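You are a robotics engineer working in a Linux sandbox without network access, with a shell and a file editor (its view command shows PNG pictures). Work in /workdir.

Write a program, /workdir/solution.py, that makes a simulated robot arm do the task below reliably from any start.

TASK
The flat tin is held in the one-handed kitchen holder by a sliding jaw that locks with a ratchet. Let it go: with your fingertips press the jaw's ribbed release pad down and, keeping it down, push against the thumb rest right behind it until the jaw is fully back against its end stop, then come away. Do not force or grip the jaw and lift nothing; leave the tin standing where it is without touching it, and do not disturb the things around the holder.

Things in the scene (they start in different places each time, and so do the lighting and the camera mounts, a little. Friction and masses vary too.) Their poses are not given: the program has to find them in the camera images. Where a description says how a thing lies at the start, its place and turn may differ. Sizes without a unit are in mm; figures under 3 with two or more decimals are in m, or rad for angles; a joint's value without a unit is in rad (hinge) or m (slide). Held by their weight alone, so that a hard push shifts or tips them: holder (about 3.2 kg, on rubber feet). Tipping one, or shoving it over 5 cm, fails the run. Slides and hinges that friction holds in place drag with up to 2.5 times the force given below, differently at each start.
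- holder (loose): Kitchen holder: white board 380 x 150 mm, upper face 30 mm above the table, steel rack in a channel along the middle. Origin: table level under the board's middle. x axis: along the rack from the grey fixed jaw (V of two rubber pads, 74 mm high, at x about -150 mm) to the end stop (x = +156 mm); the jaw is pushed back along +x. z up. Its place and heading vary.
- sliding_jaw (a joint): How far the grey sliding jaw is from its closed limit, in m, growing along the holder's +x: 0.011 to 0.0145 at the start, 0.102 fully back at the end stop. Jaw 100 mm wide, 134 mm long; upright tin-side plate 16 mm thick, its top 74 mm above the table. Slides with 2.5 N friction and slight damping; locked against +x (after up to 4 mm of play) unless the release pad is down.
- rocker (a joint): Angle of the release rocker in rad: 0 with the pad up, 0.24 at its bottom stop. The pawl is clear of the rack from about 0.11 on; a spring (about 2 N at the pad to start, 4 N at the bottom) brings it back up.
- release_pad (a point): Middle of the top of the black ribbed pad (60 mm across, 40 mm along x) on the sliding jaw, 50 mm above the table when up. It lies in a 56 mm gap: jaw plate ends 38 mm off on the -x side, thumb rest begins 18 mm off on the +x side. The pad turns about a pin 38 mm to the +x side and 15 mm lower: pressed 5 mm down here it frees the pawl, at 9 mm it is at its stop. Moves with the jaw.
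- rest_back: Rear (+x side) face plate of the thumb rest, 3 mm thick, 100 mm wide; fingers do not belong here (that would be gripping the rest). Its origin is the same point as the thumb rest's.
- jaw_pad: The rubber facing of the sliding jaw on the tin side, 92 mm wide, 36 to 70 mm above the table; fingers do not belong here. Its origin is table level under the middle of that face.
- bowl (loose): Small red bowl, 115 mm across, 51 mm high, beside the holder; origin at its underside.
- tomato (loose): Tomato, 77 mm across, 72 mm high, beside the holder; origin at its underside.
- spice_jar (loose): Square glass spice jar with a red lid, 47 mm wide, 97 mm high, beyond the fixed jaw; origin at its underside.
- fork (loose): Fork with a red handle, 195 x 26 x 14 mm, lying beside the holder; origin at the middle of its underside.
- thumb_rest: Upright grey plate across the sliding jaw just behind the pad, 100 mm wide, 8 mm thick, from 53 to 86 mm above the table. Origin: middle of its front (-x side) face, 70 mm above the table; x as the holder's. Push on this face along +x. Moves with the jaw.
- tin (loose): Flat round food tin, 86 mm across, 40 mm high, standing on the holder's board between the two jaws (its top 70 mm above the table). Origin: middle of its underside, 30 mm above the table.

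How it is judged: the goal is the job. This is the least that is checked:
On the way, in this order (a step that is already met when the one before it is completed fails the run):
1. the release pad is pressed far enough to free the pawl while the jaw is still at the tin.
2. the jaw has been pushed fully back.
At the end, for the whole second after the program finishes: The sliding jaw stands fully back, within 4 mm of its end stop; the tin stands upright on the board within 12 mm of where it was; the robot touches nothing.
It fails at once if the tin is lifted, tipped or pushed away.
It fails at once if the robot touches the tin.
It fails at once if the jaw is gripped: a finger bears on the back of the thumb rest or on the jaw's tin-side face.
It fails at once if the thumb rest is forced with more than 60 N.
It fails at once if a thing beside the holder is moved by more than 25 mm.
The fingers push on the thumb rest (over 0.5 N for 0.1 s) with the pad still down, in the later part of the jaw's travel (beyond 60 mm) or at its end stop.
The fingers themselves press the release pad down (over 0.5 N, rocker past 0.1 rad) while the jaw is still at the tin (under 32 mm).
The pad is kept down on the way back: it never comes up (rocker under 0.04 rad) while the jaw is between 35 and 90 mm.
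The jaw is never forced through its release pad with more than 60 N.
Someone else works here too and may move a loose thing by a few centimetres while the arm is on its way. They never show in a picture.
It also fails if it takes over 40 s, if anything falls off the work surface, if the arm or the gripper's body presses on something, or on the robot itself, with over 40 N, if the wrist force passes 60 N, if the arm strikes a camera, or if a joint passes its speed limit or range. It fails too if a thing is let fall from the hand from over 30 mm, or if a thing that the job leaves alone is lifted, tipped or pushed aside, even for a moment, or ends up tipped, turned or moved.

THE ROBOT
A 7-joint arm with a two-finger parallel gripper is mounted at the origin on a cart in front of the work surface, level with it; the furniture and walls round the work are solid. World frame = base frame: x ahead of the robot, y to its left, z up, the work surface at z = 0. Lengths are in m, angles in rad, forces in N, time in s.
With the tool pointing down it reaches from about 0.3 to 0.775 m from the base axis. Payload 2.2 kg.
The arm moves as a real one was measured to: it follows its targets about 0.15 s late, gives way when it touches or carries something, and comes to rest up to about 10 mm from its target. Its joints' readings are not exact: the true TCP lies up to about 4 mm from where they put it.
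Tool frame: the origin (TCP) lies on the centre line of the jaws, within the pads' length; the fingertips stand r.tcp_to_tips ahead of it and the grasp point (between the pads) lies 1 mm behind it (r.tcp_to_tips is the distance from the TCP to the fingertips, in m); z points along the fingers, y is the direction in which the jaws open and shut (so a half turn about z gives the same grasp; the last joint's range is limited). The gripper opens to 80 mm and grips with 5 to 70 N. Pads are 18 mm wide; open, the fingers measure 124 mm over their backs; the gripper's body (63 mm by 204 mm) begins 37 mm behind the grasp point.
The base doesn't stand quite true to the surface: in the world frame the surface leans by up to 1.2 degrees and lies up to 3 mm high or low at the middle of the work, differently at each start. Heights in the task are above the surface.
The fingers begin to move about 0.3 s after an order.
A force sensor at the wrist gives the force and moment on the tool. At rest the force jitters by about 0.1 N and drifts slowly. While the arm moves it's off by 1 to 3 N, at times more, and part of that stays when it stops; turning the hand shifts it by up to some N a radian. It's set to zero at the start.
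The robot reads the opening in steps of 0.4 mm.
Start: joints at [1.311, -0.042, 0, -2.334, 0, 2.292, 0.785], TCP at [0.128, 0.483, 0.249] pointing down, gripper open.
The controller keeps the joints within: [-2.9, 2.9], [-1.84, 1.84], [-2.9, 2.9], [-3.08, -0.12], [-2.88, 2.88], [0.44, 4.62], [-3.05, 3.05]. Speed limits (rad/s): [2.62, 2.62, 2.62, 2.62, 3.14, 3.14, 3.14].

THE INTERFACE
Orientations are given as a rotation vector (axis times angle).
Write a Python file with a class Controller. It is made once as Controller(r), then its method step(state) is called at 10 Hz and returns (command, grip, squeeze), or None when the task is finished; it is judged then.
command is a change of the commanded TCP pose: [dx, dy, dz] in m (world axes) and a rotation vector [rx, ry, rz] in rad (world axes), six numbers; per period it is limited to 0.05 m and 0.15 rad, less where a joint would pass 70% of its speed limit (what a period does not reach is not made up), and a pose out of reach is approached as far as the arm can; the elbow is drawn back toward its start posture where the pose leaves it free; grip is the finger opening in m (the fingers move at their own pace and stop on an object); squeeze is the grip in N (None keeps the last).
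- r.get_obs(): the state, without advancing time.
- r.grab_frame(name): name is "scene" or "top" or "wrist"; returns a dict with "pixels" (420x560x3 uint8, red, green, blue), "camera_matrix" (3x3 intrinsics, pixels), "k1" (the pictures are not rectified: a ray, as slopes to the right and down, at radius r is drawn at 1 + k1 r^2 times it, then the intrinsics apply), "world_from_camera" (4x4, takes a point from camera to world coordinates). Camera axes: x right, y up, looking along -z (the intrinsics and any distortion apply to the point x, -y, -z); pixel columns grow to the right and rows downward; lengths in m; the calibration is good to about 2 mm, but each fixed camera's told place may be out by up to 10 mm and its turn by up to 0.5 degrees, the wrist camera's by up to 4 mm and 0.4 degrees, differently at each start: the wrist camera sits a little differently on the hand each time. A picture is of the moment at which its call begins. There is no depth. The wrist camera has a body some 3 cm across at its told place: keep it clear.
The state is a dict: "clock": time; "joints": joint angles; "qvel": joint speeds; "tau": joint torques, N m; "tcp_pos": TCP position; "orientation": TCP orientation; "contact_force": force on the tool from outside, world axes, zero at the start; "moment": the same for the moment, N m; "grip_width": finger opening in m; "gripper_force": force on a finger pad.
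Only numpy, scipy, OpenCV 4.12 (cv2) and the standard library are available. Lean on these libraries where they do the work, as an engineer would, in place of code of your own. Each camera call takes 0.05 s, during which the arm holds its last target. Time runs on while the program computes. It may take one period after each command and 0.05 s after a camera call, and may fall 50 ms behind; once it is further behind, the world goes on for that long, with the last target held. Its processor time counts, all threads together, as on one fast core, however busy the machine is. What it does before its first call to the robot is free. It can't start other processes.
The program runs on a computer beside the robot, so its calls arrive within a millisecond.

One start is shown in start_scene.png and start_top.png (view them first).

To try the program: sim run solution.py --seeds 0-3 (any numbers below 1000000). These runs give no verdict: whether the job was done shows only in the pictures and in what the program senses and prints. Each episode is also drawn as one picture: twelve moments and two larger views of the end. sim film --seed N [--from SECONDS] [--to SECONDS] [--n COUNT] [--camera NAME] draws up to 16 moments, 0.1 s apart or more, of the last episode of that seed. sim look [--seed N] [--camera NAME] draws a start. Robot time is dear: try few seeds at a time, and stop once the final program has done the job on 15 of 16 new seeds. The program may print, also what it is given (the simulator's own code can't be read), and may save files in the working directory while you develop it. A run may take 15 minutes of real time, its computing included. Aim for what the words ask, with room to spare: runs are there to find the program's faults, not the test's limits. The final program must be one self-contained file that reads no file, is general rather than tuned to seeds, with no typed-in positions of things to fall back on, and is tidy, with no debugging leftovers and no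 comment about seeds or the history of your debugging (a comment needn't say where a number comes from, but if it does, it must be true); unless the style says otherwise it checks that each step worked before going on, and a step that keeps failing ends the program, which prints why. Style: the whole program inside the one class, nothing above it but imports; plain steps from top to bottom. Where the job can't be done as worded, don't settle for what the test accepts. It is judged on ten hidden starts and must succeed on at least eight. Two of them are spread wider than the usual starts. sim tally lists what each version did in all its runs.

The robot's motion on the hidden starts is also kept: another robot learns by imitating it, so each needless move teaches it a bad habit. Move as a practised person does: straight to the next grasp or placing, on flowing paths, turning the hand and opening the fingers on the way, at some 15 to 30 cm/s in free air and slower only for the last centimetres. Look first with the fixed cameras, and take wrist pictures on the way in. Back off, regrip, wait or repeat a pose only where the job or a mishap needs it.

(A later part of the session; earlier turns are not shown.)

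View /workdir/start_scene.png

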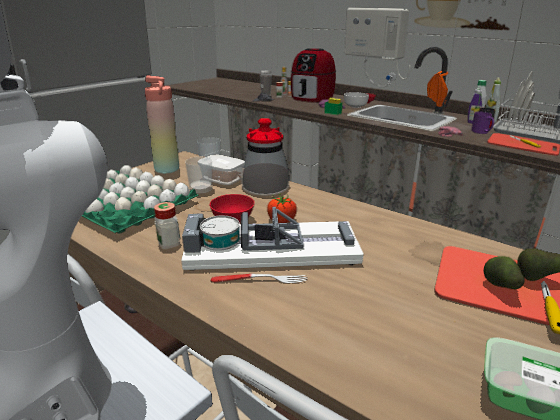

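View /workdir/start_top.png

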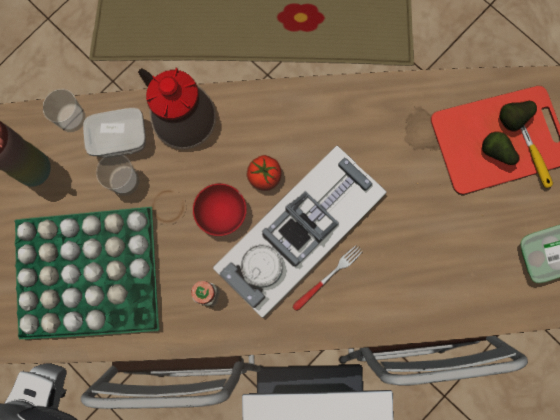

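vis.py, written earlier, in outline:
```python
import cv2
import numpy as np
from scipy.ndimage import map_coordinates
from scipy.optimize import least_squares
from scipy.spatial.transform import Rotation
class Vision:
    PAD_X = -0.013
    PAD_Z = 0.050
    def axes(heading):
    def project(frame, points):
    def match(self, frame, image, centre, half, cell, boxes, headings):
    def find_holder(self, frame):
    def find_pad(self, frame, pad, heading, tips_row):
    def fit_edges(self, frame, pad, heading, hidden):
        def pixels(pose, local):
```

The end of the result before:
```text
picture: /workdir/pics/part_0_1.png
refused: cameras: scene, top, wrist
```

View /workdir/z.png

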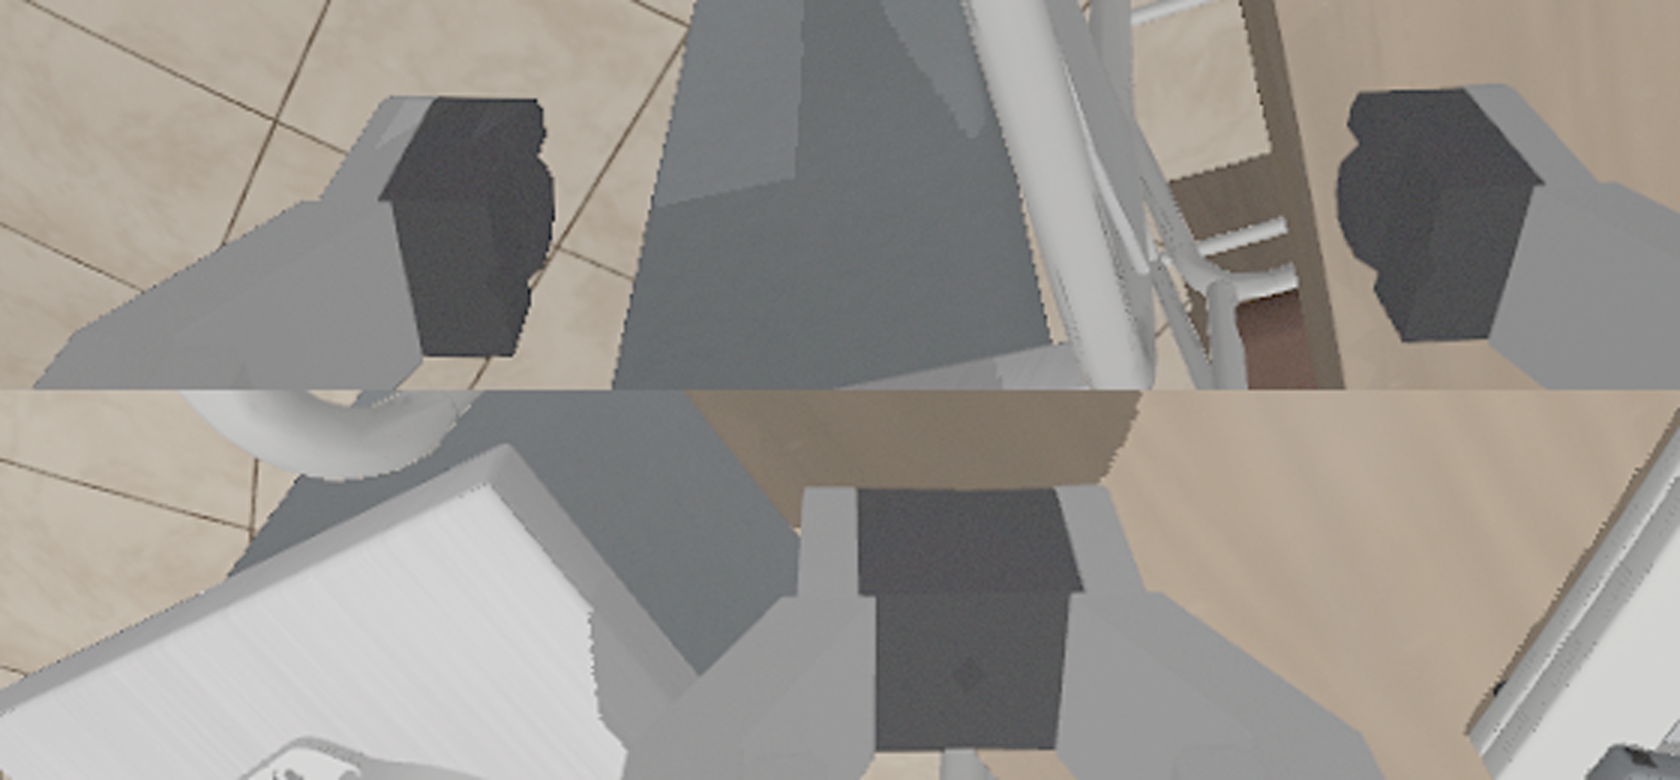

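```bash
cd /workdir; for s in 0 1 2 3 4 5 6 7 8 9 10 11; do p=$(sim look --seed $s --camera wrist | cut -d' ' -f2); cp $p data/w$s.png; done; python3 -c "
from vis import *
import pickle,glob
st,F=pickle.load(open(sorted(glob.glob('data/start*'))[0],'rb'))
P=np.array([[x,y,z] for x in(.009,-.009) for y in(.04,-.04) for z in(.008,-.01)])
uv=Vision.project(F['wrist'],st['tcp_pos']+Rotation.from_rotvec(st['orientation']).apply(P));print(uv)
I=[]
for s in range(12):
    im=(255*(cv2.imread(f'data/w{s}.png')/255.)**.7).astype('u1')
    for u in uv: cv2.circle(im,tuple(u.round().astype(int)),2,(0,255,0),-1)
    I.append(im[270:])
cv2.imwrite('m.png',np.vstack([np.hstack(I[i:i+3]) for i in range(0,12,3)]))"
```

View /workdir/m.png

```text
[[445.24799253 302.79168239]
 [473.01430224 341.81099461]
 [173.90333783 303.46074303]
 [154.4770864  343.36026892]
 [435.88818159 351.68297755]
 [459.72258406 395.33747582]
 [180.28521884 352.69352966]
 [163.64121848 397.35218959]]
```

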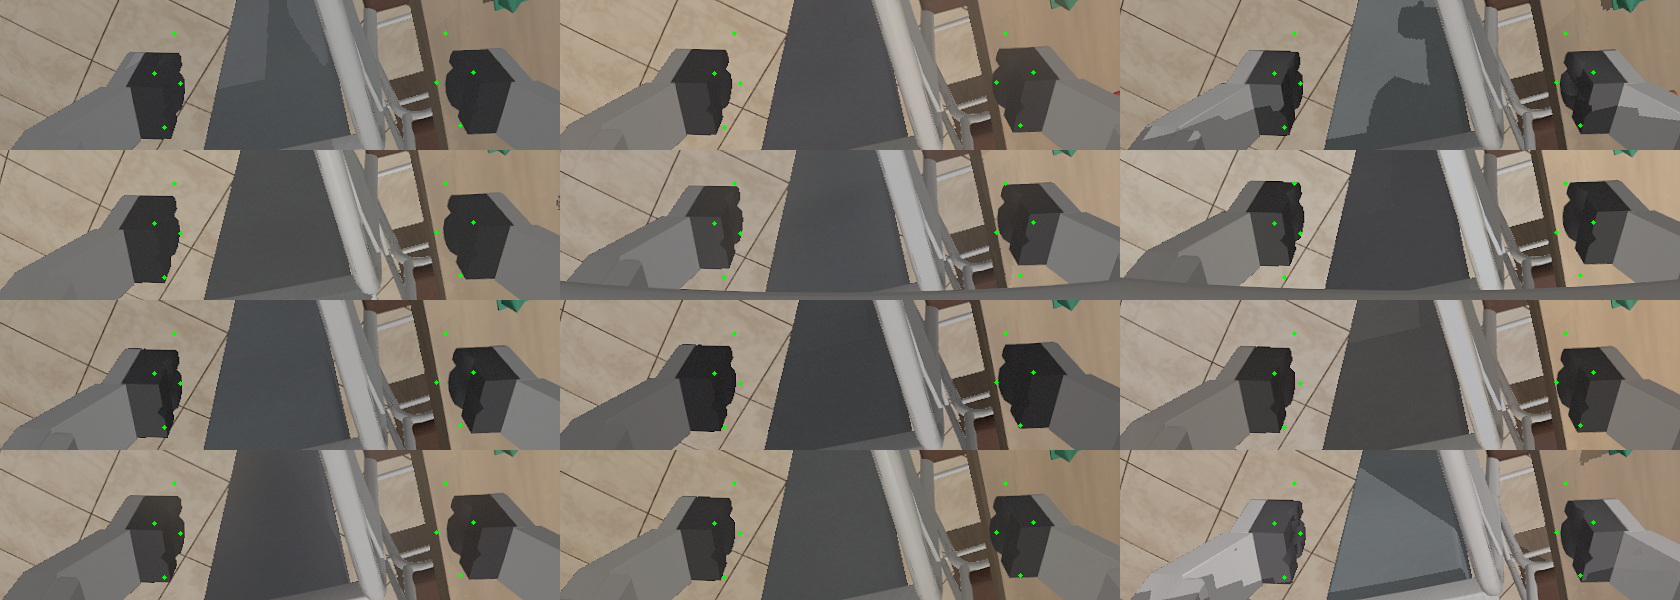

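```bash
cd /workdir; cp vis.py probe2.py; cat >> probe2.py <<'E'

import pickle,time
R=Rotation
class Controller(Vision):
    def __init__(s,r): s.r=r;s.g=s.run();s.log=[];s.ph='';s.f=None;s.hist=[];s.trim=np.zeros(6)
    def step(s,st):
        s.st=st
        c=next(s.g,None)
        if c is None: pickle.dump(s.log,open('data/c_%d.pkl'%(time.time()*1000),'wb'))
        return c
    def go(s,p,rot,gain=0.,pic=False):
        st=s.st
        if pic: s.f=s.r.grab_frame('wrist')
        s.hist.append(np.r_[s.r.get_obs()['clock'],p,(rot*s.R0.inv()).as_rotvec()]);H=np.array(s.hist)
        due=np.array([np.interp(st['clock']-.26,H[:,0],H[:,i]) for i in range(1,7)])
        err=np.r_[due[:3]-st['tcp_pos'],(R.from_rotvec(due[3:])*s.R0*R.from_rotvec(st['orientation']).inv()).as_rotvec()]
        s.trim+=gain*err
        s.log.append(dict(st=st,ref=p.copy(),cmd=p+s.trim[:3],f=s.f,ph=s.ph,pad=s.pad.copy(),h=s.h,err=err));s.f=None
        p=p+s.trim[:3];rot=R.from_rotvec(s.trim[3:])*rot
        d=np.r_[p-s.p,(rot*s.R.inv()).as_rotvec()];s.p=p.copy();s.R=rot
        return d,0.0,20
    def run(s):
        v,s.pad,s.h=s.find_holder(s.r.grab_frame('top'))
        s.p=s.st['tcp_pos'].copy();s.R0=s.R=R.from_rotvec(s.st['orientation']);p0=s.p.copy()
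        t0=s.r.get_obs()['clock']-.1;t=0
        while t<1:
            if t>.55:
                s.f=f=s.r.grab_frame('wrist')
                sc,p,hh=s.find_pad(f,s.pad,s.h,300)
                pose,ok=s.fit_edges(f,p,hh,lambda e:(e[:,1]>295)&(abs(e[:,0]-311)<130))
                if sc>.75 and ok.sum()>45: s.pad,s.h=pose[:3],pose[3]
            t=min(1,(s.r.get_obs()['clock']-t0)/4);u=t*t*(3-2*t)
            A=s.axes(s.h);R1=R.from_euler('z',s.h+np.pi)*R.from_euler('x',np.pi);w=(R1*s.R0.inv()).as_rotvec()
            p3=s.pad+A@[-.004,0,.06];p2=p3+[0,0,.14];p1=(p0+p2)/2
            yield s.go((1-u)**3*p0+3*u*(1-u)**2*p1+3*u*u*(1-u)*p2+u**3*p3,R.from_rotvec(w*min(1,u*1.3))*s.R0,.25*(t>.6))
        T=np.eye(4);T[:3,:3]=R.from_rotvec(s.st['orientation']).as_matrix();T[:3,3]=s.st['tcp_pos']
        print((np.linalg.inv(T)@s.r.grab_frame('wrist')['world_from_camera']).round(4))
        q=np.array([-.004,0,.06]);s.ph='down'
        for i in range(14):
            q[2]=max(.015,q[2]-.005);yield s.go(s.pad+A@q,R1,.2,i==13)
        F0=s.st['contact_force'];F=lambda:(s.st['contact_force']-F0)@A
        g=np.array([0,0,0,.1,.1,.1])
        s.ph='rest'
        while F()[0]>-3 and q[0]<.03:
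            q[0]+=.0012;yield s.go(s.pad+A@q,R1,g)
        yield s.go(s.pad+A@q,R1,g,True)
        s.ph='press'
        while F()[2]<12 and q[2]>-.025:
            q[2]-=.0012;yield s.go(s.pad+A@q,R1,g)
        for i in range(3): yield s.go(s.pad+A@q,R1,g,i==2)
        s.ph='push';i=0
        while F()[0]>-15 and q[0]<.14:
            i+=1;q[0]+=.003;q[2]+=(F()[2]-13)*.00008;yield s.go(s.pad+A@q,R1,g,i%10==0)
        s.ph='hold'
        for i in range(4): yield s.go(s.pad+A@q,R1,g,i==3)
        s.ph='up';x=((s.st['tcp_pos']-s.pad)@A)[0]-.004
        for i in range(14):
            q[0]=max(x,q[0]-.006);q[2]+=min(.012,.002*i);yield s.go(s.pad+A@q,R1,g)
        for i in range(3): yield s.go(s.pad+A@q,R1,g,i==2)
E
cat > show.py <<'E'
import sys,glob,pickle,numpy as np,cv2
from scipy.spatial.transform import Rotation as R
np.set_printoptions(precision=1,suppress=True,linewidth=200,floatmode='fixed',sign=' ')
L=pickle.load(open(sorted(glob.glob('data/c_*'))[int(sys.argv[1])],'rb'))
pad,h=L[-1]['pad'],L[-1]['h'];A=R.from_euler('z',h).as_matrix()
f=lambda v:' '.join('%6.1f'%x for x in v)
for l in L:
    st=l['st']
    if st['clock']<float(sys.argv[2]):continue
    z=R.from_rotvec(st['orientation']).as_matrix()[:,2]@A
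    print('%5.2f %-6s'%(st['clock'],l['ph'][:6]),'cmd',f((l['cmd']-pad)@A*1e3-[0,0,8]),'| tip',f((st['tcp_pos']-pad)@A*1e3+8*z),'| F',f(st['contact_force']@A),'| M',f(st['moment']@A*100),'| z',f(np.degrees(z[:2])))
I=[l['f']['pixels'][...,::-1] for l in L if l['f']][-9:]
cv2.imwrite('m.png',np.vstack([np.hstack(I[i:i+3]) for i in (0,3,6)]))
E
sim run probe2.py --seeds 4; python3 show.py -1 2.5
```

View /workdir/m.png

```text
seed 4: ran (17.5 s)
  peaks (forces smoothed over 0.04 s; joint_speed as a share of its limit): {'wrist_N': 25.92, 'joint_speed': 0.34}
  printed:
    [[ 3.000e-04  9.454e-01  3.258e-01  6.970e-02]
     [ 1.000e+00 -7.000e-04  9.000e-04 -7.800e-03]
     [ 1.100e-03  3.258e-01 -9.454e-01 -8.470e-02]
     [ 0.000e+00  0.000e+00  0.000e+00  1.000e+00]]
seed 4 drawn, picture: /workdir/pics/film_5_4.png
1 run
 2.50        cmd  -74.0  -40.0  137.6 | tip -129.9  -85.8  165.6 | F    2.5    0.3   -0.5 | M   -1.6  -12.4   -0.5 | z   -0.1   -0.1
 2.65        cmd  -49.6  -16.8  122.3 | tip -105.8  -69.8  157.1 | F    0.9   -0.0    1.5 | M   -0.5   -6.0   -0.2 | z   -0.1   -0.1
 2.80        cmd  -32.9   -6.1  108.9 | tip  -79.2  -53.8  146.2 | F    1.0   -1.8   -0.4 | M   -5.3   -7.1   -0.9 | z    0.0   -0.1
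 2.95        cmd  -20.2    2.2   94.8 | tip  -54.3  -33.9  134.2 | F   -1.3    1.1    1.0 | M    7.6  -12.2    0.8 | z    0.2    0.0
 3.10        cmd  -11.3    7.2   82.5 | tip  -36.7  -18.7  116.7 | F    0.6   -0.1   -0.5 | M    5.6   -6.2    1.0 | z    0.5   -0.5
 3.25        cmd   -5.9    9.8   71.9 | tip  -24.2   -9.2   99.8 | F   -0.1    1.3   -1.0 | M    5.7   -4.1    0.2 | z    0.6   -0.9
 3.40        cmd   -2.9   10.6   62.8 | tip  -14.6   -3.1   86.6 | F    0.6    1.5    0.0 | M    5.9   -5.8    0.9 | z    0.5   -1.1
 3.55        cmd   -1.8   10.4   55.6 | tip   -8.6    0.4   75.9 | F    0.7    0.5   -0.1 | M    5.4   -5.4    0.1 | z    0.3   -1.0
 3.70        cmd   -1.5    9.8   50.5 | tip   -5.7    2.0   66.6 | F    0.3    0.4   -0.0 | M    4.0   -4.7    0.6 | z    0.1   -0.8
 3.85        cmd   -1.5    9.1   48.2 | tip   -4.5    2.5   59.0 | F    0.4    0.0    0.2 | M    2.6   -4.2    0.4 | z   -0.1   -0.6
 4.00        cmd   -1.3    8.4   48.6 | tip   -4.2    3.1   53.8 | F    1.0    0.1   -0.7 | M    2.8   -4.0    0.5 | z   -0.2   -0.4
 4.15 down   cmd   -1.4    7.6   43.8 | tip   -4.1    3.7   51.1 | F    0.8    0.0   -0.3 | M    1.4   -4.8   -0.3 | z   -0.4   -0.1
 4.30 down   cmd   -1.4    6.8   39.2 | tip   -3.9    4.3   50.3 | F    0.5    0.3   -0.5 | M    1.8   -6.3   -0.1 | z   -0.6    0.1
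 4.40 down   cmd   -1.4    5.9   34.1 | tip   -4.3    4.4   49.1 | F    0.6    0.4    0.7 | M    2.6   -5.6   -0.0 | z   -0.7    0.2
 4.50 down   cmd   -1.2    5.1   29.0 | tip   -4.8    3.7   45.5 | F    0.3    0.4   -0.1 | M    2.3   -5.5    0.5 | z   -0.9    0.3
 4.60 down   cmd   -1.0    4.6   24.0 | tip   -5.2    2.6   40.0 | F    0.3    0.2   -0.6 | M    0.2   -5.9    0.0 | z   -1.0    0.3
 4.70 down   cmd   -0.8    4.3   19.2 | tip   -5.2    1.7   34.1 | F    0.8    0.8   -0.1 | M   -0.6   -6.4   -0.2 | z   -1.0    0.3
 4.80 down   cmd   -0.6    4.1   14.5 | tip   -4.9    1.2   28.7 | F    1.1    0.5    0.7 | M    0.9   -5.9   -0.1 | z   -0.8    0.3
 4.90 down   cmd   -0.5    3.9    9.7 | tip   -4.6    0.8   23.9 | F    0.5    0.9   -0.2 | M    1.7   -4.4    0.8 | z   -0.6    0.2
 5.00 down   cmd   -0.4    3.8    4.8 | tip   -4.5    0.5   19.4 | F    0.1    0.4    0.1 | M    1.3   -4.7    1.1 | z   -0.4    0.2
 5.10 down   cmd   -0.4    3.8    4.9 | tip   -4.4    0.1   14.8 | F   -0.3    0.8   -0.4 | M    1.7   -4.2    0.5 | z   -0.3    0.1
 5.20 down   cmd   -0.3    3.9    4.8 | tip   -4.4   -0.3   10.2 | F    0.5    0.3   -0.7 | M    1.5   -3.1    0.2 | z   -0.1    0.1
 5.30 down   cmd   -0.3    4.0    4.8 | tip   -4.2   -0.6    6.9 | F    0.2    0.4   -0.4 | M    1.3   -3.3    0.4 | z    0.0    0.0
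 5.40 down   cmd   -0.3    4.1    5.0 | tip   -4.1   -0.5    6.2 | F   -0.2   -0.3    1.0 | M  -13.2    8.2    0.7 | z    0.1    0.0
 5.50 down   cmd   -0.2    4.2    5.2 | tip   -4.2   -0.5    5.8 | F   -0.2   -0.4    1.3 | M  -16.9   11.0    0.2 | z    0.1    0.0
 5.65 rest   cmd    1.0    4.2    5.2 | tip   -4.2   -0.4    5.4 | F   -0.5   -0.2    1.1 | M  -17.7   14.7    0.0 | z    0.1   -0.0
 5.75 rest   cmd    2.2    4.2    5.2 | tip   -4.1   -0.3    5.3 | F   -0.4   -0.3    1.2 | M  -17.8   13.6    0.6 | z    0.1   -0.0
 5.85 rest   cmd    3.4    4.2    5.2 | tip   -3.6   -0.0    5.4 | F   -0.8   -0.5    1.3 | M  -11.2   19.6    0.7 | z    0.1   -0.0
 5.95 rest   cmd    4.6    4.2    5.2 | tip   -2.7    0.3    5.5 | F   -0.7   -0.2    1.2 | M   -5.6   22.0    0.1 | z    0.1    0.0
 6.05 rest   cmd    5.8    4.2    5.2 | tip   -1.4    0.6    5.7 | F   -0.9    0.5    1.1 | M   -2.7   22.5    0.3 | z    0.1    0.1
 6.15 rest   cmd    7.0    4.2    5.2 | tip   -0.1    0.7    5.9 | F   -0.9    0.5    0.9 | M   -1.3   22.5    0.0 | z    0.1    0.1
 6.25 rest   cmd    8.2    4.2    5.2 | tip    1.4    0.6    5.9 | F    0.1    0.2    0.3 | M    3.6    2.7    0.4 | z    0.1    0.1
 6.35 rest   cmd    9.4    4.2    5.2 | tip    3.2    0.1    5.8 | F    0.5   -0.4   -0.0 | M    0.8   -3.4   -0.4 | z    0.1    0.1
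 6.45 rest   cmd   10.6    4.2    5.2 | tip    4.8   -0.2    5.8 | F    0.6    0.3   -0.3 | M    0.5   -3.5   -0.5 | z    0.1    0.1
 6.55 rest   cmd   11.8    4.2    5.2 | tip    5.9   -0.2    5.9 | F    0.6    0.6   -0.1 | M    0.7   -3.1    0.3 | z    0.1    0.1
 6.65 rest   cmd   13.0    4.2    5.2 | tip    7.0   -0.2    6.0 | F    0.4    0.4    0.2 | M    1.3   -3.6    0.8 | z    0.1    0.1
 6.75 rest   cmd   14.2    4.2    5.2 | tip    8.1   -0.1    6.1 | F    0.2    0.2   -0.1 | M    2.1   -3.5    0.3 | z    0.1    0.1
 6.85 rest   cmd   15.4    4.2    5.2 | tip    9.3   -0.2    6.2 | F    0.1    0.4   -0.1 | M    1.7   -3.1   -0.7 | z    0.1    0.2
 6.95 rest   cmd   16.6    4.2    5.2 | tip   10.5   -0.2    6.4 | F    0.2    0.8    0.3 | M    0.5   -3.8    0.1 | z    0.1    0.2
 7.05 rest   cmd   17.8    4.2    5.2 | tip   11.6   -0.2    6.5 | F   -2.0    0.3    0.1 | M    2.0   43.4   -5.9 | z    0.1    0.2
 7.15 rest   cmd   19.0    4.2    5.2 | tip   11.5   -0.1    6.4 | F   -1.3   -0.4    1.2 | M  -16.2   31.7   -5.1 | z    0.1    0.2
 7.25 rest   cmd   20.2    4.2    5.2 | tip   11.6   -0.1    6.4 | F   -2.6   -1.4    2.4 | M  -37.5   48.2   -7.9 | z    0.0    0.2
 7.35 rest   cmd   21.4    4.2    5.2 | tip   11.9   -0.0    6.4 | F   -2.6   -1.3    2.3 | M  -36.4   50.7   -7.2 | z   -0.0    0.2
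 7.45 rest   cmd   22.6    4.2    5.2 | tip   12.8   -0.1    6.5 | F   -2.6   -0.5    0.4 | M  -11.2   50.9   -6.6 | z   -0.0    0.3
 7.55 rest   cmd   22.6    4.2    5.2 | tip   13.6   -0.1    6.5 | F   -3.7    0.6   -0.7 | M    8.0   76.2   -7.9 | z   -0.0    0.3
 7.70 press  cmd   22.6    4.2    4.0 | tip   13.6   -0.1    6.4 | F   -4.4   -1.1    1.6 | M  -33.1   81.4  -10.2 | z   -0.1    0.3
 7.80 press  cmd   22.6    4.2    2.8 | tip   13.6   -0.0    6.4 | F   -4.5   -1.6    2.5 | M  -42.8   81.0  -10.9 | z   -0.1    0.3
 7.90 press  cmd   22.6    4.2    1.6 | tip   13.6   -0.1    6.3 | F   -4.6   -1.5    3.2 | M  -45.5   80.6  -11.5 | z   -0.1    0.3
 8.00 press  cmd   22.6    4.2    0.4 | tip   13.6   -0.1    6.3 | F   -4.6   -2.0    4.3 | M  -50.1   81.0  -12.0 | z   -0.1    0.3
 8.10 press  cmd   22.6    4.2   -0.8 | tip   13.6   -0.1    6.2 | F   -4.3   -1.6    4.4 | M  -43.5   78.8  -10.7 | z   -0.1    0.2
 8.20 press  cmd   22.6    4.2   -2.0 | tip   13.6   -0.1    6.1 | F   -4.1   -1.0    4.5 | M  -34.7   75.1   -9.4 | z   -0.1    0.2
 8.30 press  cmd   22.6    4.2   -3.2 | tip   13.6   -0.2    6.1 | F   -4.2   -0.3    4.4 | M  -23.6   71.4   -8.6 | z   -0.1    0.2
 8.40 press  cmd   22.6    4.2   -4.4 | tip   13.6   -0.2    6.0 | F   -4.0   -0.0    4.2 | M  -12.2   67.4   -7.7 | z   -0.1    0.2
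 8.50 press  cmd   22.6    4.2   -5.6 | tip   13.5   -0.3    5.5 | F   -3.8   -0.1    3.8 | M   -4.1   65.7   -7.5 | z   -0.1    0.2
 8.60 press  cmd   22.6    4.2   -6.8 | tip   13.5   -0.3    4.3 | F   -3.7   -0.8    5.7 | M  -25.4   81.5   -7.8 | z   -0.1    0.1
 8.70 press  cmd   22.6    4.2   -8.0 | tip   13.4   -0.3    3.8 | F   -3.7    0.2    5.1 | M   -8.4   82.6   -3.5 | z   -0.1    0.0
 8.80 press  cmd   22.6    4.2   -9.2 | tip   13.2   -0.3    3.0 | F   -3.8    0.8    5.4 | M   -2.5   90.6   -2.1 | z   -0.2   -0.0
 8.90 press  cmd   22.6    4.2  -10.4 | tip   12.8   -0.4    1.8 | F   -4.4    0.7    5.3 | M   -1.8   95.6   -4.2 | z   -0.2   -0.1
 9.00 press  cmd   22.6    4.2  -11.6 | tip   12.6   -0.4    0.5 | F   -2.9    1.1    4.1 | M    7.7   69.7   -4.2 | z   -0.2   -0.2
 9.10 press  cmd   22.6    4.2  -12.8 | tip   13.8   -0.4   -0.9 | F   -2.4    0.9    5.5 | M    6.2   58.3   -3.3 | z   -0.1   -0.2
 9.20 press  cmd   22.6    4.2  -14.0 | tip   15.0   -0.4   -2.1 | F   -2.8    0.3    5.9 | M    2.1   56.0   -2.0 | z   -0.1   -0.2
 9.30 press  cmd   22.6    4.2  -15.2 | tip   15.2   -0.4   -3.0 | F   -2.4    0.4    5.7 | M   -0.7   55.3   -2.3 | z   -0.0   -0.2
 9.40 press  cmd   22.6    4.2  -16.4 | tip   15.3   -0.4   -3.1 | F   -2.5   -0.8    7.8 | M  -24.5   56.4   -2.3 | z    0.0   -0.2
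 9.50 press  cmd   22.6    4.2  -17.6 | tip   15.4   -0.4   -3.2 | F   -2.4   -0.7    8.4 | M  -23.5   54.4   -2.4 | z    0.0   -0.2
 9.60 press  cmd   22.6    4.2  -18.8 | tip   15.5   -0.4   -3.2 | F   -2.6   -1.1    9.5 | M  -32.0   55.0   -2.0 | z    0.0   -0.2
 9.70 press  cmd   22.6    4.2  -20.0 | tip   15.7   -0.4   -3.3 | F   -2.6   -1.4   11.0 | M  -40.2   54.4   -2.7 | z    0.0   -0.2
 9.80 press  cmd   22.6    4.2  -21.2 | tip   15.9   -0.4   -3.4 | F   -2.4   -1.7   12.0 | M  -47.5   53.7   -2.5 | z    0.0   -0.1
 9.90 press  cmd   22.6    4.2  -22.4 | tip   16.1   -0.4   -3.4 | F   -2.3   -2.5   12.8 | M  -55.0   52.1   -3.3 | z    0.1   -0.1
10.00 press  cmd   22.6    4.2  -22.4 | tip   16.3   -0.4   -3.5 | F   -2.3   -2.6   14.2 | M  -63.4   52.8   -2.7 | z    0.1   -0.1
10.10 press  cmd   22.6    4.2  -22.4 | tip   16.4   -0.4   -3.6 | F   -2.7   -2.5   15.0 | M  -70.1   51.8   -2.2 | z    0.1   -0.1
10.20 press  cmd   22.6    4.2  -22.4 | tip   16.6   -0.4   -3.6 | F   -2.8   -2.6   15.0 | M  -70.0   51.8   -3.9 | z    0.1   -0.1
10.35 push   cmd   25.6    4.2  -22.3 | tip   16.6   -0.4   -3.6 | F   -2.6   -2.5   15.1 | M  -72.6   52.2   -3.6 | z    0.1   -0.1
10.45 push   cmd   28.6    4.2  -22.2 | tip   16.7   -0.5   -3.6 | F   -2.7   -2.9   15.3 | M  -73.3   54.9   -3.0 | z    0.1   -0.1
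10.55 push   cmd   31.6    4.2  -22.2 | tip   17.7   -0.5   -3.5 | F   -3.0   -1.8   14.2 | M  -46.9   58.9   -2.6 | z    0.1   -0.0
10.65 push   cmd   34.6    4.2  -22.2 | tip   20.1   -0.5   -3.5 | F   -2.6   -1.9   13.7 | M  -42.5   58.8   -1.2 | z    0.2    0.1
10.75 push   cmd   37.6    4.2  -22.3 | tip   23.5   -0.5   -3.5 | F   -2.1   -1.7   13.5 | M  -48.8   57.1   -0.8 | z    0.2    0.1
10.85 push   cmd   40.6    4.2  -22.3 | tip   26.9   -0.5   -3.5 | F   -3.2   -1.8   14.1 | M  -53.5   55.6    0.1 | z    0.3    0.2
10.95 push   cmd   43.6    4.2  -22.2 | tip   30.1   -0.5   -3.5 | F   -2.8   -1.6   14.7 | M  -59.4   55.5   -0.2 | z    0.3    0.3
11.05 push   cmd   46.6    4.2  -22.1 | tip   33.0   -0.5   -3.5 | F   -3.6   -2.5   15.0 | M  -65.1   56.2    0.5 | z    0.4    0.3
11.15 push   cmd   49.6    4.2  -22.1 | tip   36.0   -0.5   -3.5 | F   -2.6   -2.4   14.9 | M  -69.8   56.3    0.1 | z    0.4    0.4
11.25 push   cmd   52.6    4.2  -22.0 | tip   39.0   -0.6   -3.5 | F   -2.8   -2.8   14.4 | M  -75.2   56.4    0.1 | z    0.5    0.4
11.40 push   cmd   55.6    4.2  -22.0 | tip   43.5   -0.6   -3.5 | F   -3.1   -3.2   14.9 | M  -83.2   53.0   -0.0 | z    0.5    0.5
11.50 push   cmd   58.6    4.2  -21.9 | tip   45.7   -0.6   -3.4 | F   -2.7   -2.7   14.7 | M  -91.1   56.3   -0.5 | z    0.5    0.6
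11.60 push   cmd   61.6    4.2  -21.9 | tip   48.3   -0.6   -3.4 | F   -3.0   -3.9   14.6 | M  -96.0   58.0   -0.7 | z    0.5    0.7
11.70 push   cmd   64.6    4.2  -21.9 | tip   51.4   -0.7   -3.4 | F   -3.2   -3.9   14.5 | M -101.1   56.7   -1.6 | z    0.6    0.7
11.80 push   cmd   67.6    4.2  -21.7 | tip   54.8   -0.7   -3.4 | F   -2.7   -4.0   15.4 | M -108.8   55.8   -2.1 | z    0.6    0.8
11.90 push   cmd   70.6    4.2  -21.6 | tip   58.1   -0.7   -3.4 | F   -2.3   -5.1   15.8 | M -110.2   54.8   -2.9 | z    0.6    0.9
12.00 push   cmd   73.6    4.2  -21.5 | tip   61.1   -0.8   -3.4 | F   -2.2   -4.2   15.6 | M -110.6   55.0   -2.7 | z    0.6    0.9
12.10 push   cmd   76.6    4.2  -21.4 | tip   64.0   -0.8   -3.4 | F   -2.5   -4.6   15.3 | M -110.9   55.8   -2.8 | z    0.6    0.8
12.20 push   cmd   79.6    4.2  -21.3 | tip   66.9   -0.8   -3.3 | F   -3.1   -4.3   15.0 | M -110.3   56.2   -2.7 | z    0.5    0.7
12.30 push   cmd   82.6    4.2  -21.3 | tip   69.9   -0.9   -3.3 | F   -2.7   -5.1   14.5 | M -110.5   56.7   -3.1 | z    0.4    0.6
12.45 push   cmd   85.6    4.2  -21.2 | tip   74.1   -0.9   -3.3 | F   -2.4   -4.7   15.2 | M -115.2   53.4   -3.6 | z    0.4    0.5
12.55 push   cmd   88.6    4.2  -21.1 | tip   76.2   -0.9   -3.3 | F   -2.6   -4.3   14.6 | M -113.9   56.7   -3.5 | z    0.3    0.4
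12.65 push   cmd   91.6    4.2  -21.1 | tip   78.6   -1.0   -3.3 | F   -3.1   -3.9   15.0 | M -111.7   58.1   -3.6 | z    0.3    0.4
12.75 push   cmd   94.6    4.2  -21.0 | tip   81.5   -1.0   -3.3 | F   -3.2   -5.2   15.1 | M -110.7   56.6   -3.8 | z    0.3    0.3
12.85 push   cmd   97.6    4.2  -20.9 | tip   84.7   -1.1   -3.3 | F   -2.9   -4.6   14.8 | M -110.7   56.3   -3.4 | z    0.2    0.3
12.95 push   cmd  100.6    4.2  -20.9 | tip   87.9   -1.1   -3.3 | F   -2.5   -4.7   14.6 | M -111.0   56.4   -3.9 | z    0.2    0.2
13.05 push   cmd  103.6    4.2  -20.8 | tip   90.8   -1.1   -3.3 | F   -2.9   -4.7   15.3 | M -112.3   57.0   -3.3 | z    0.2    0.2
13.15 push   cmd  106.6    4.2  -20.8 | tip   93.8   -1.2   -3.3 | F   -2.6   -4.6   14.1 | M -112.1   56.3   -4.0 | z    0.2    0.1
13.25 push   cmd  109.6    4.2  -20.8 | tip   96.7   -1.2   -3.2 | F   -3.3   -4.5   14.5 | M -111.9   56.4   -3.6 | z    0.1    0.1
13.35 push   cmd  112.6    4.2  -20.6 | tip   98.4   -1.2   -3.2 | F   -4.5   -6.2   15.7 | M -144.0   84.1   -5.1 | z    0.0    0.0
13.50 push   cmd  115.6    4.2  -20.6 | tip   98.5   -1.2   -3.2 | F   -7.2   -5.3   15.0 | M -123.5  153.0   -6.4 | z   -0.2   -0.2
13.60 push   cmd  118.6    4.2  -20.4 | tip   98.7   -1.2   -3.2 | F   -9.3   -5.3   15.5 | M -123.8  197.0   -7.9 | z   -0.4   -0.3
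13.70 push   cmd  121.6    4.2  -20.3 | tip   98.9   -1.2   -3.1 | F  -11.6   -5.3   15.5 | M -125.1  243.0   -8.1 | z   -0.5   -0.4
13.80 push   cmd  124.6    4.2  -20.2 | tip   99.0   -1.2   -3.1 | F  -13.2   -5.2   15.8 | M -126.3  287.1   -7.2 | z   -0.7   -0.5
13.90 push   cmd  127.6    4.2  -20.0 | tip   99.2   -1.2   -3.1 | F  -15.4   -5.2   15.9 | M -127.6  332.0   -8.4 | z   -0.8   -0.6
14.00 hold   cmd  127.6    4.2  -20.0 | tip   99.4   -1.2   -3.0 | F  -16.9   -5.5   15.8 | M -130.1  360.4   -8.5 | z   -1.0   -0.7
14.10 hold   cmd  127.6    4.2  -20.0 | tip  100.3   -0.9   -2.9 | F  -18.5   -6.6   17.3 | M -150.3  374.1  -19.8 | z   -1.1   -0.7
14.20 hold   cmd  127.6    4.2  -20.0 | tip  100.3   -1.0   -2.9 | F  -18.3   -6.1   16.6 | M -128.8  380.7  -23.1 | z   -1.1   -0.7
14.30 hold   cmd  127.6    4.2  -20.0 | tip  100.3   -1.0   -2.9 | F  -18.6   -5.8   16.3 | M -130.0  379.8  -22.3 | z   -1.1   -0.7
14.45 up     cmd  121.6    4.2  -20.0 | tip  100.3   -1.0   -2.9 | F  -18.6   -6.0   16.3 | M -129.3  380.0  -22.3 | z   -1.1   -0.7
14.55 up     cmd  115.6    4.2  -18.0 | tip  100.2   -0.9   -2.9 | F  -18.0   -6.2   16.4 | M -137.5  363.3  -22.1 | z   -1.1   -0.7
14.65 up     cmd  109.6    4.2  -14.0 | tip  100.0   -0.8   -2.9 | F  -14.6   -7.5   16.7 | M -160.2  298.7  -18.3 | z   -1.1   -0.7
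14.75 up     cmd  103.6    4.2   -8.0 | tip   99.8   -0.8   -3.0 | F  -11.0   -7.8   16.8 | M -172.3  228.2  -13.7 | z   -1.1   -0.7
14.85 up     cmd  100.2    4.2   -0.0 | tip   99.6   -0.7   -3.0 | F   -6.8   -8.2   15.3 | M -181.3  156.7   -9.9 | z   -1.1   -0.7
14.95 up     cmd  100.2    4.2   10.0 | tip   99.3   -0.6   -2.6 | F   -2.0   -5.9    8.0 | M -131.5   43.7   -4.4 | z   -0.9   -0.8
15.05 up     cmd  100.2    4.2   22.0 | tip   99.3   -0.0   -1.7 | F    1.2   -3.7    3.3 | M  -86.3  -17.5   -1.1 | z   -0.7   -0.8
15.15 up     cmd  100.2    4.2   34.0 | tip   99.6    2.1    2.6 | F    0.2   -1.1   -0.8 | M  -29.2   -7.3   -1.3 | z   -0.5   -0.4
15.25 up     cmd  100.2    4.2   46.0 | tip  100.0    6.3   11.6 | F    1.3    0.6    0.3 | M   -2.0   -2.9    0.6 | z   -0.1    0.3
15.35 up     cmd  100.2    4.2   58.0 | tip  100.9   11.1   24.0 | F    2.3    1.2   -0.7 | M    3.5   -3.9    0.2 | z    0.4    1.3
15.45 up     cmd  100.2    4.2   70.0 | tip  101.6   13.1   36.7 | F    0.2    0.3    1.2 | M   -1.6   -4.1   -0.1 | z    0.6    1.8
15.55 up     cmd  100.2    4.2   82.0 | tip  101.5   13.1   49.2 | F    1.1   -0.0   -0.4 | M   -4.0   -3.5    0.4 | z    0.6    1.8
15.65 up     cmd  100.2    4.2   94.0 | tip  101.3   12.8   61.6 | F    0.2    0.4   -0.3 | M   -2.9   -3.1   -0.2 | z    0.6    1.7
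15.75 up     cmd  100.2    4.2  106.0 | tip  100.9   12.3   73.7 | F    0.7   -1.0   -0.3 | M   -1.8   -1.7    0.2 | z    0.5    1.6
15.85 up     cmd  100.2    4.2  106.0 | tip  100.5   11.4   85.6 | F    0.9    0.1    0.2 | M   -2.3   -2.7    0.5 | z    0.4    1.4
15.95 up     cmd  100.2    4.2  106.0 | tip   99.9   10.4   97.3 | F    1.0    0.4   -0.8 | M   -1.4   -2.4    0.8 | z    0.4    1.3
16.05 up     cmd  100.2    4.2  106.0 | tip   99.3    9.3  105.3 | F    0.6   -0.8    0.5 | M   -1.5   -2.6   -0.0 | z    0.3    1.1
```

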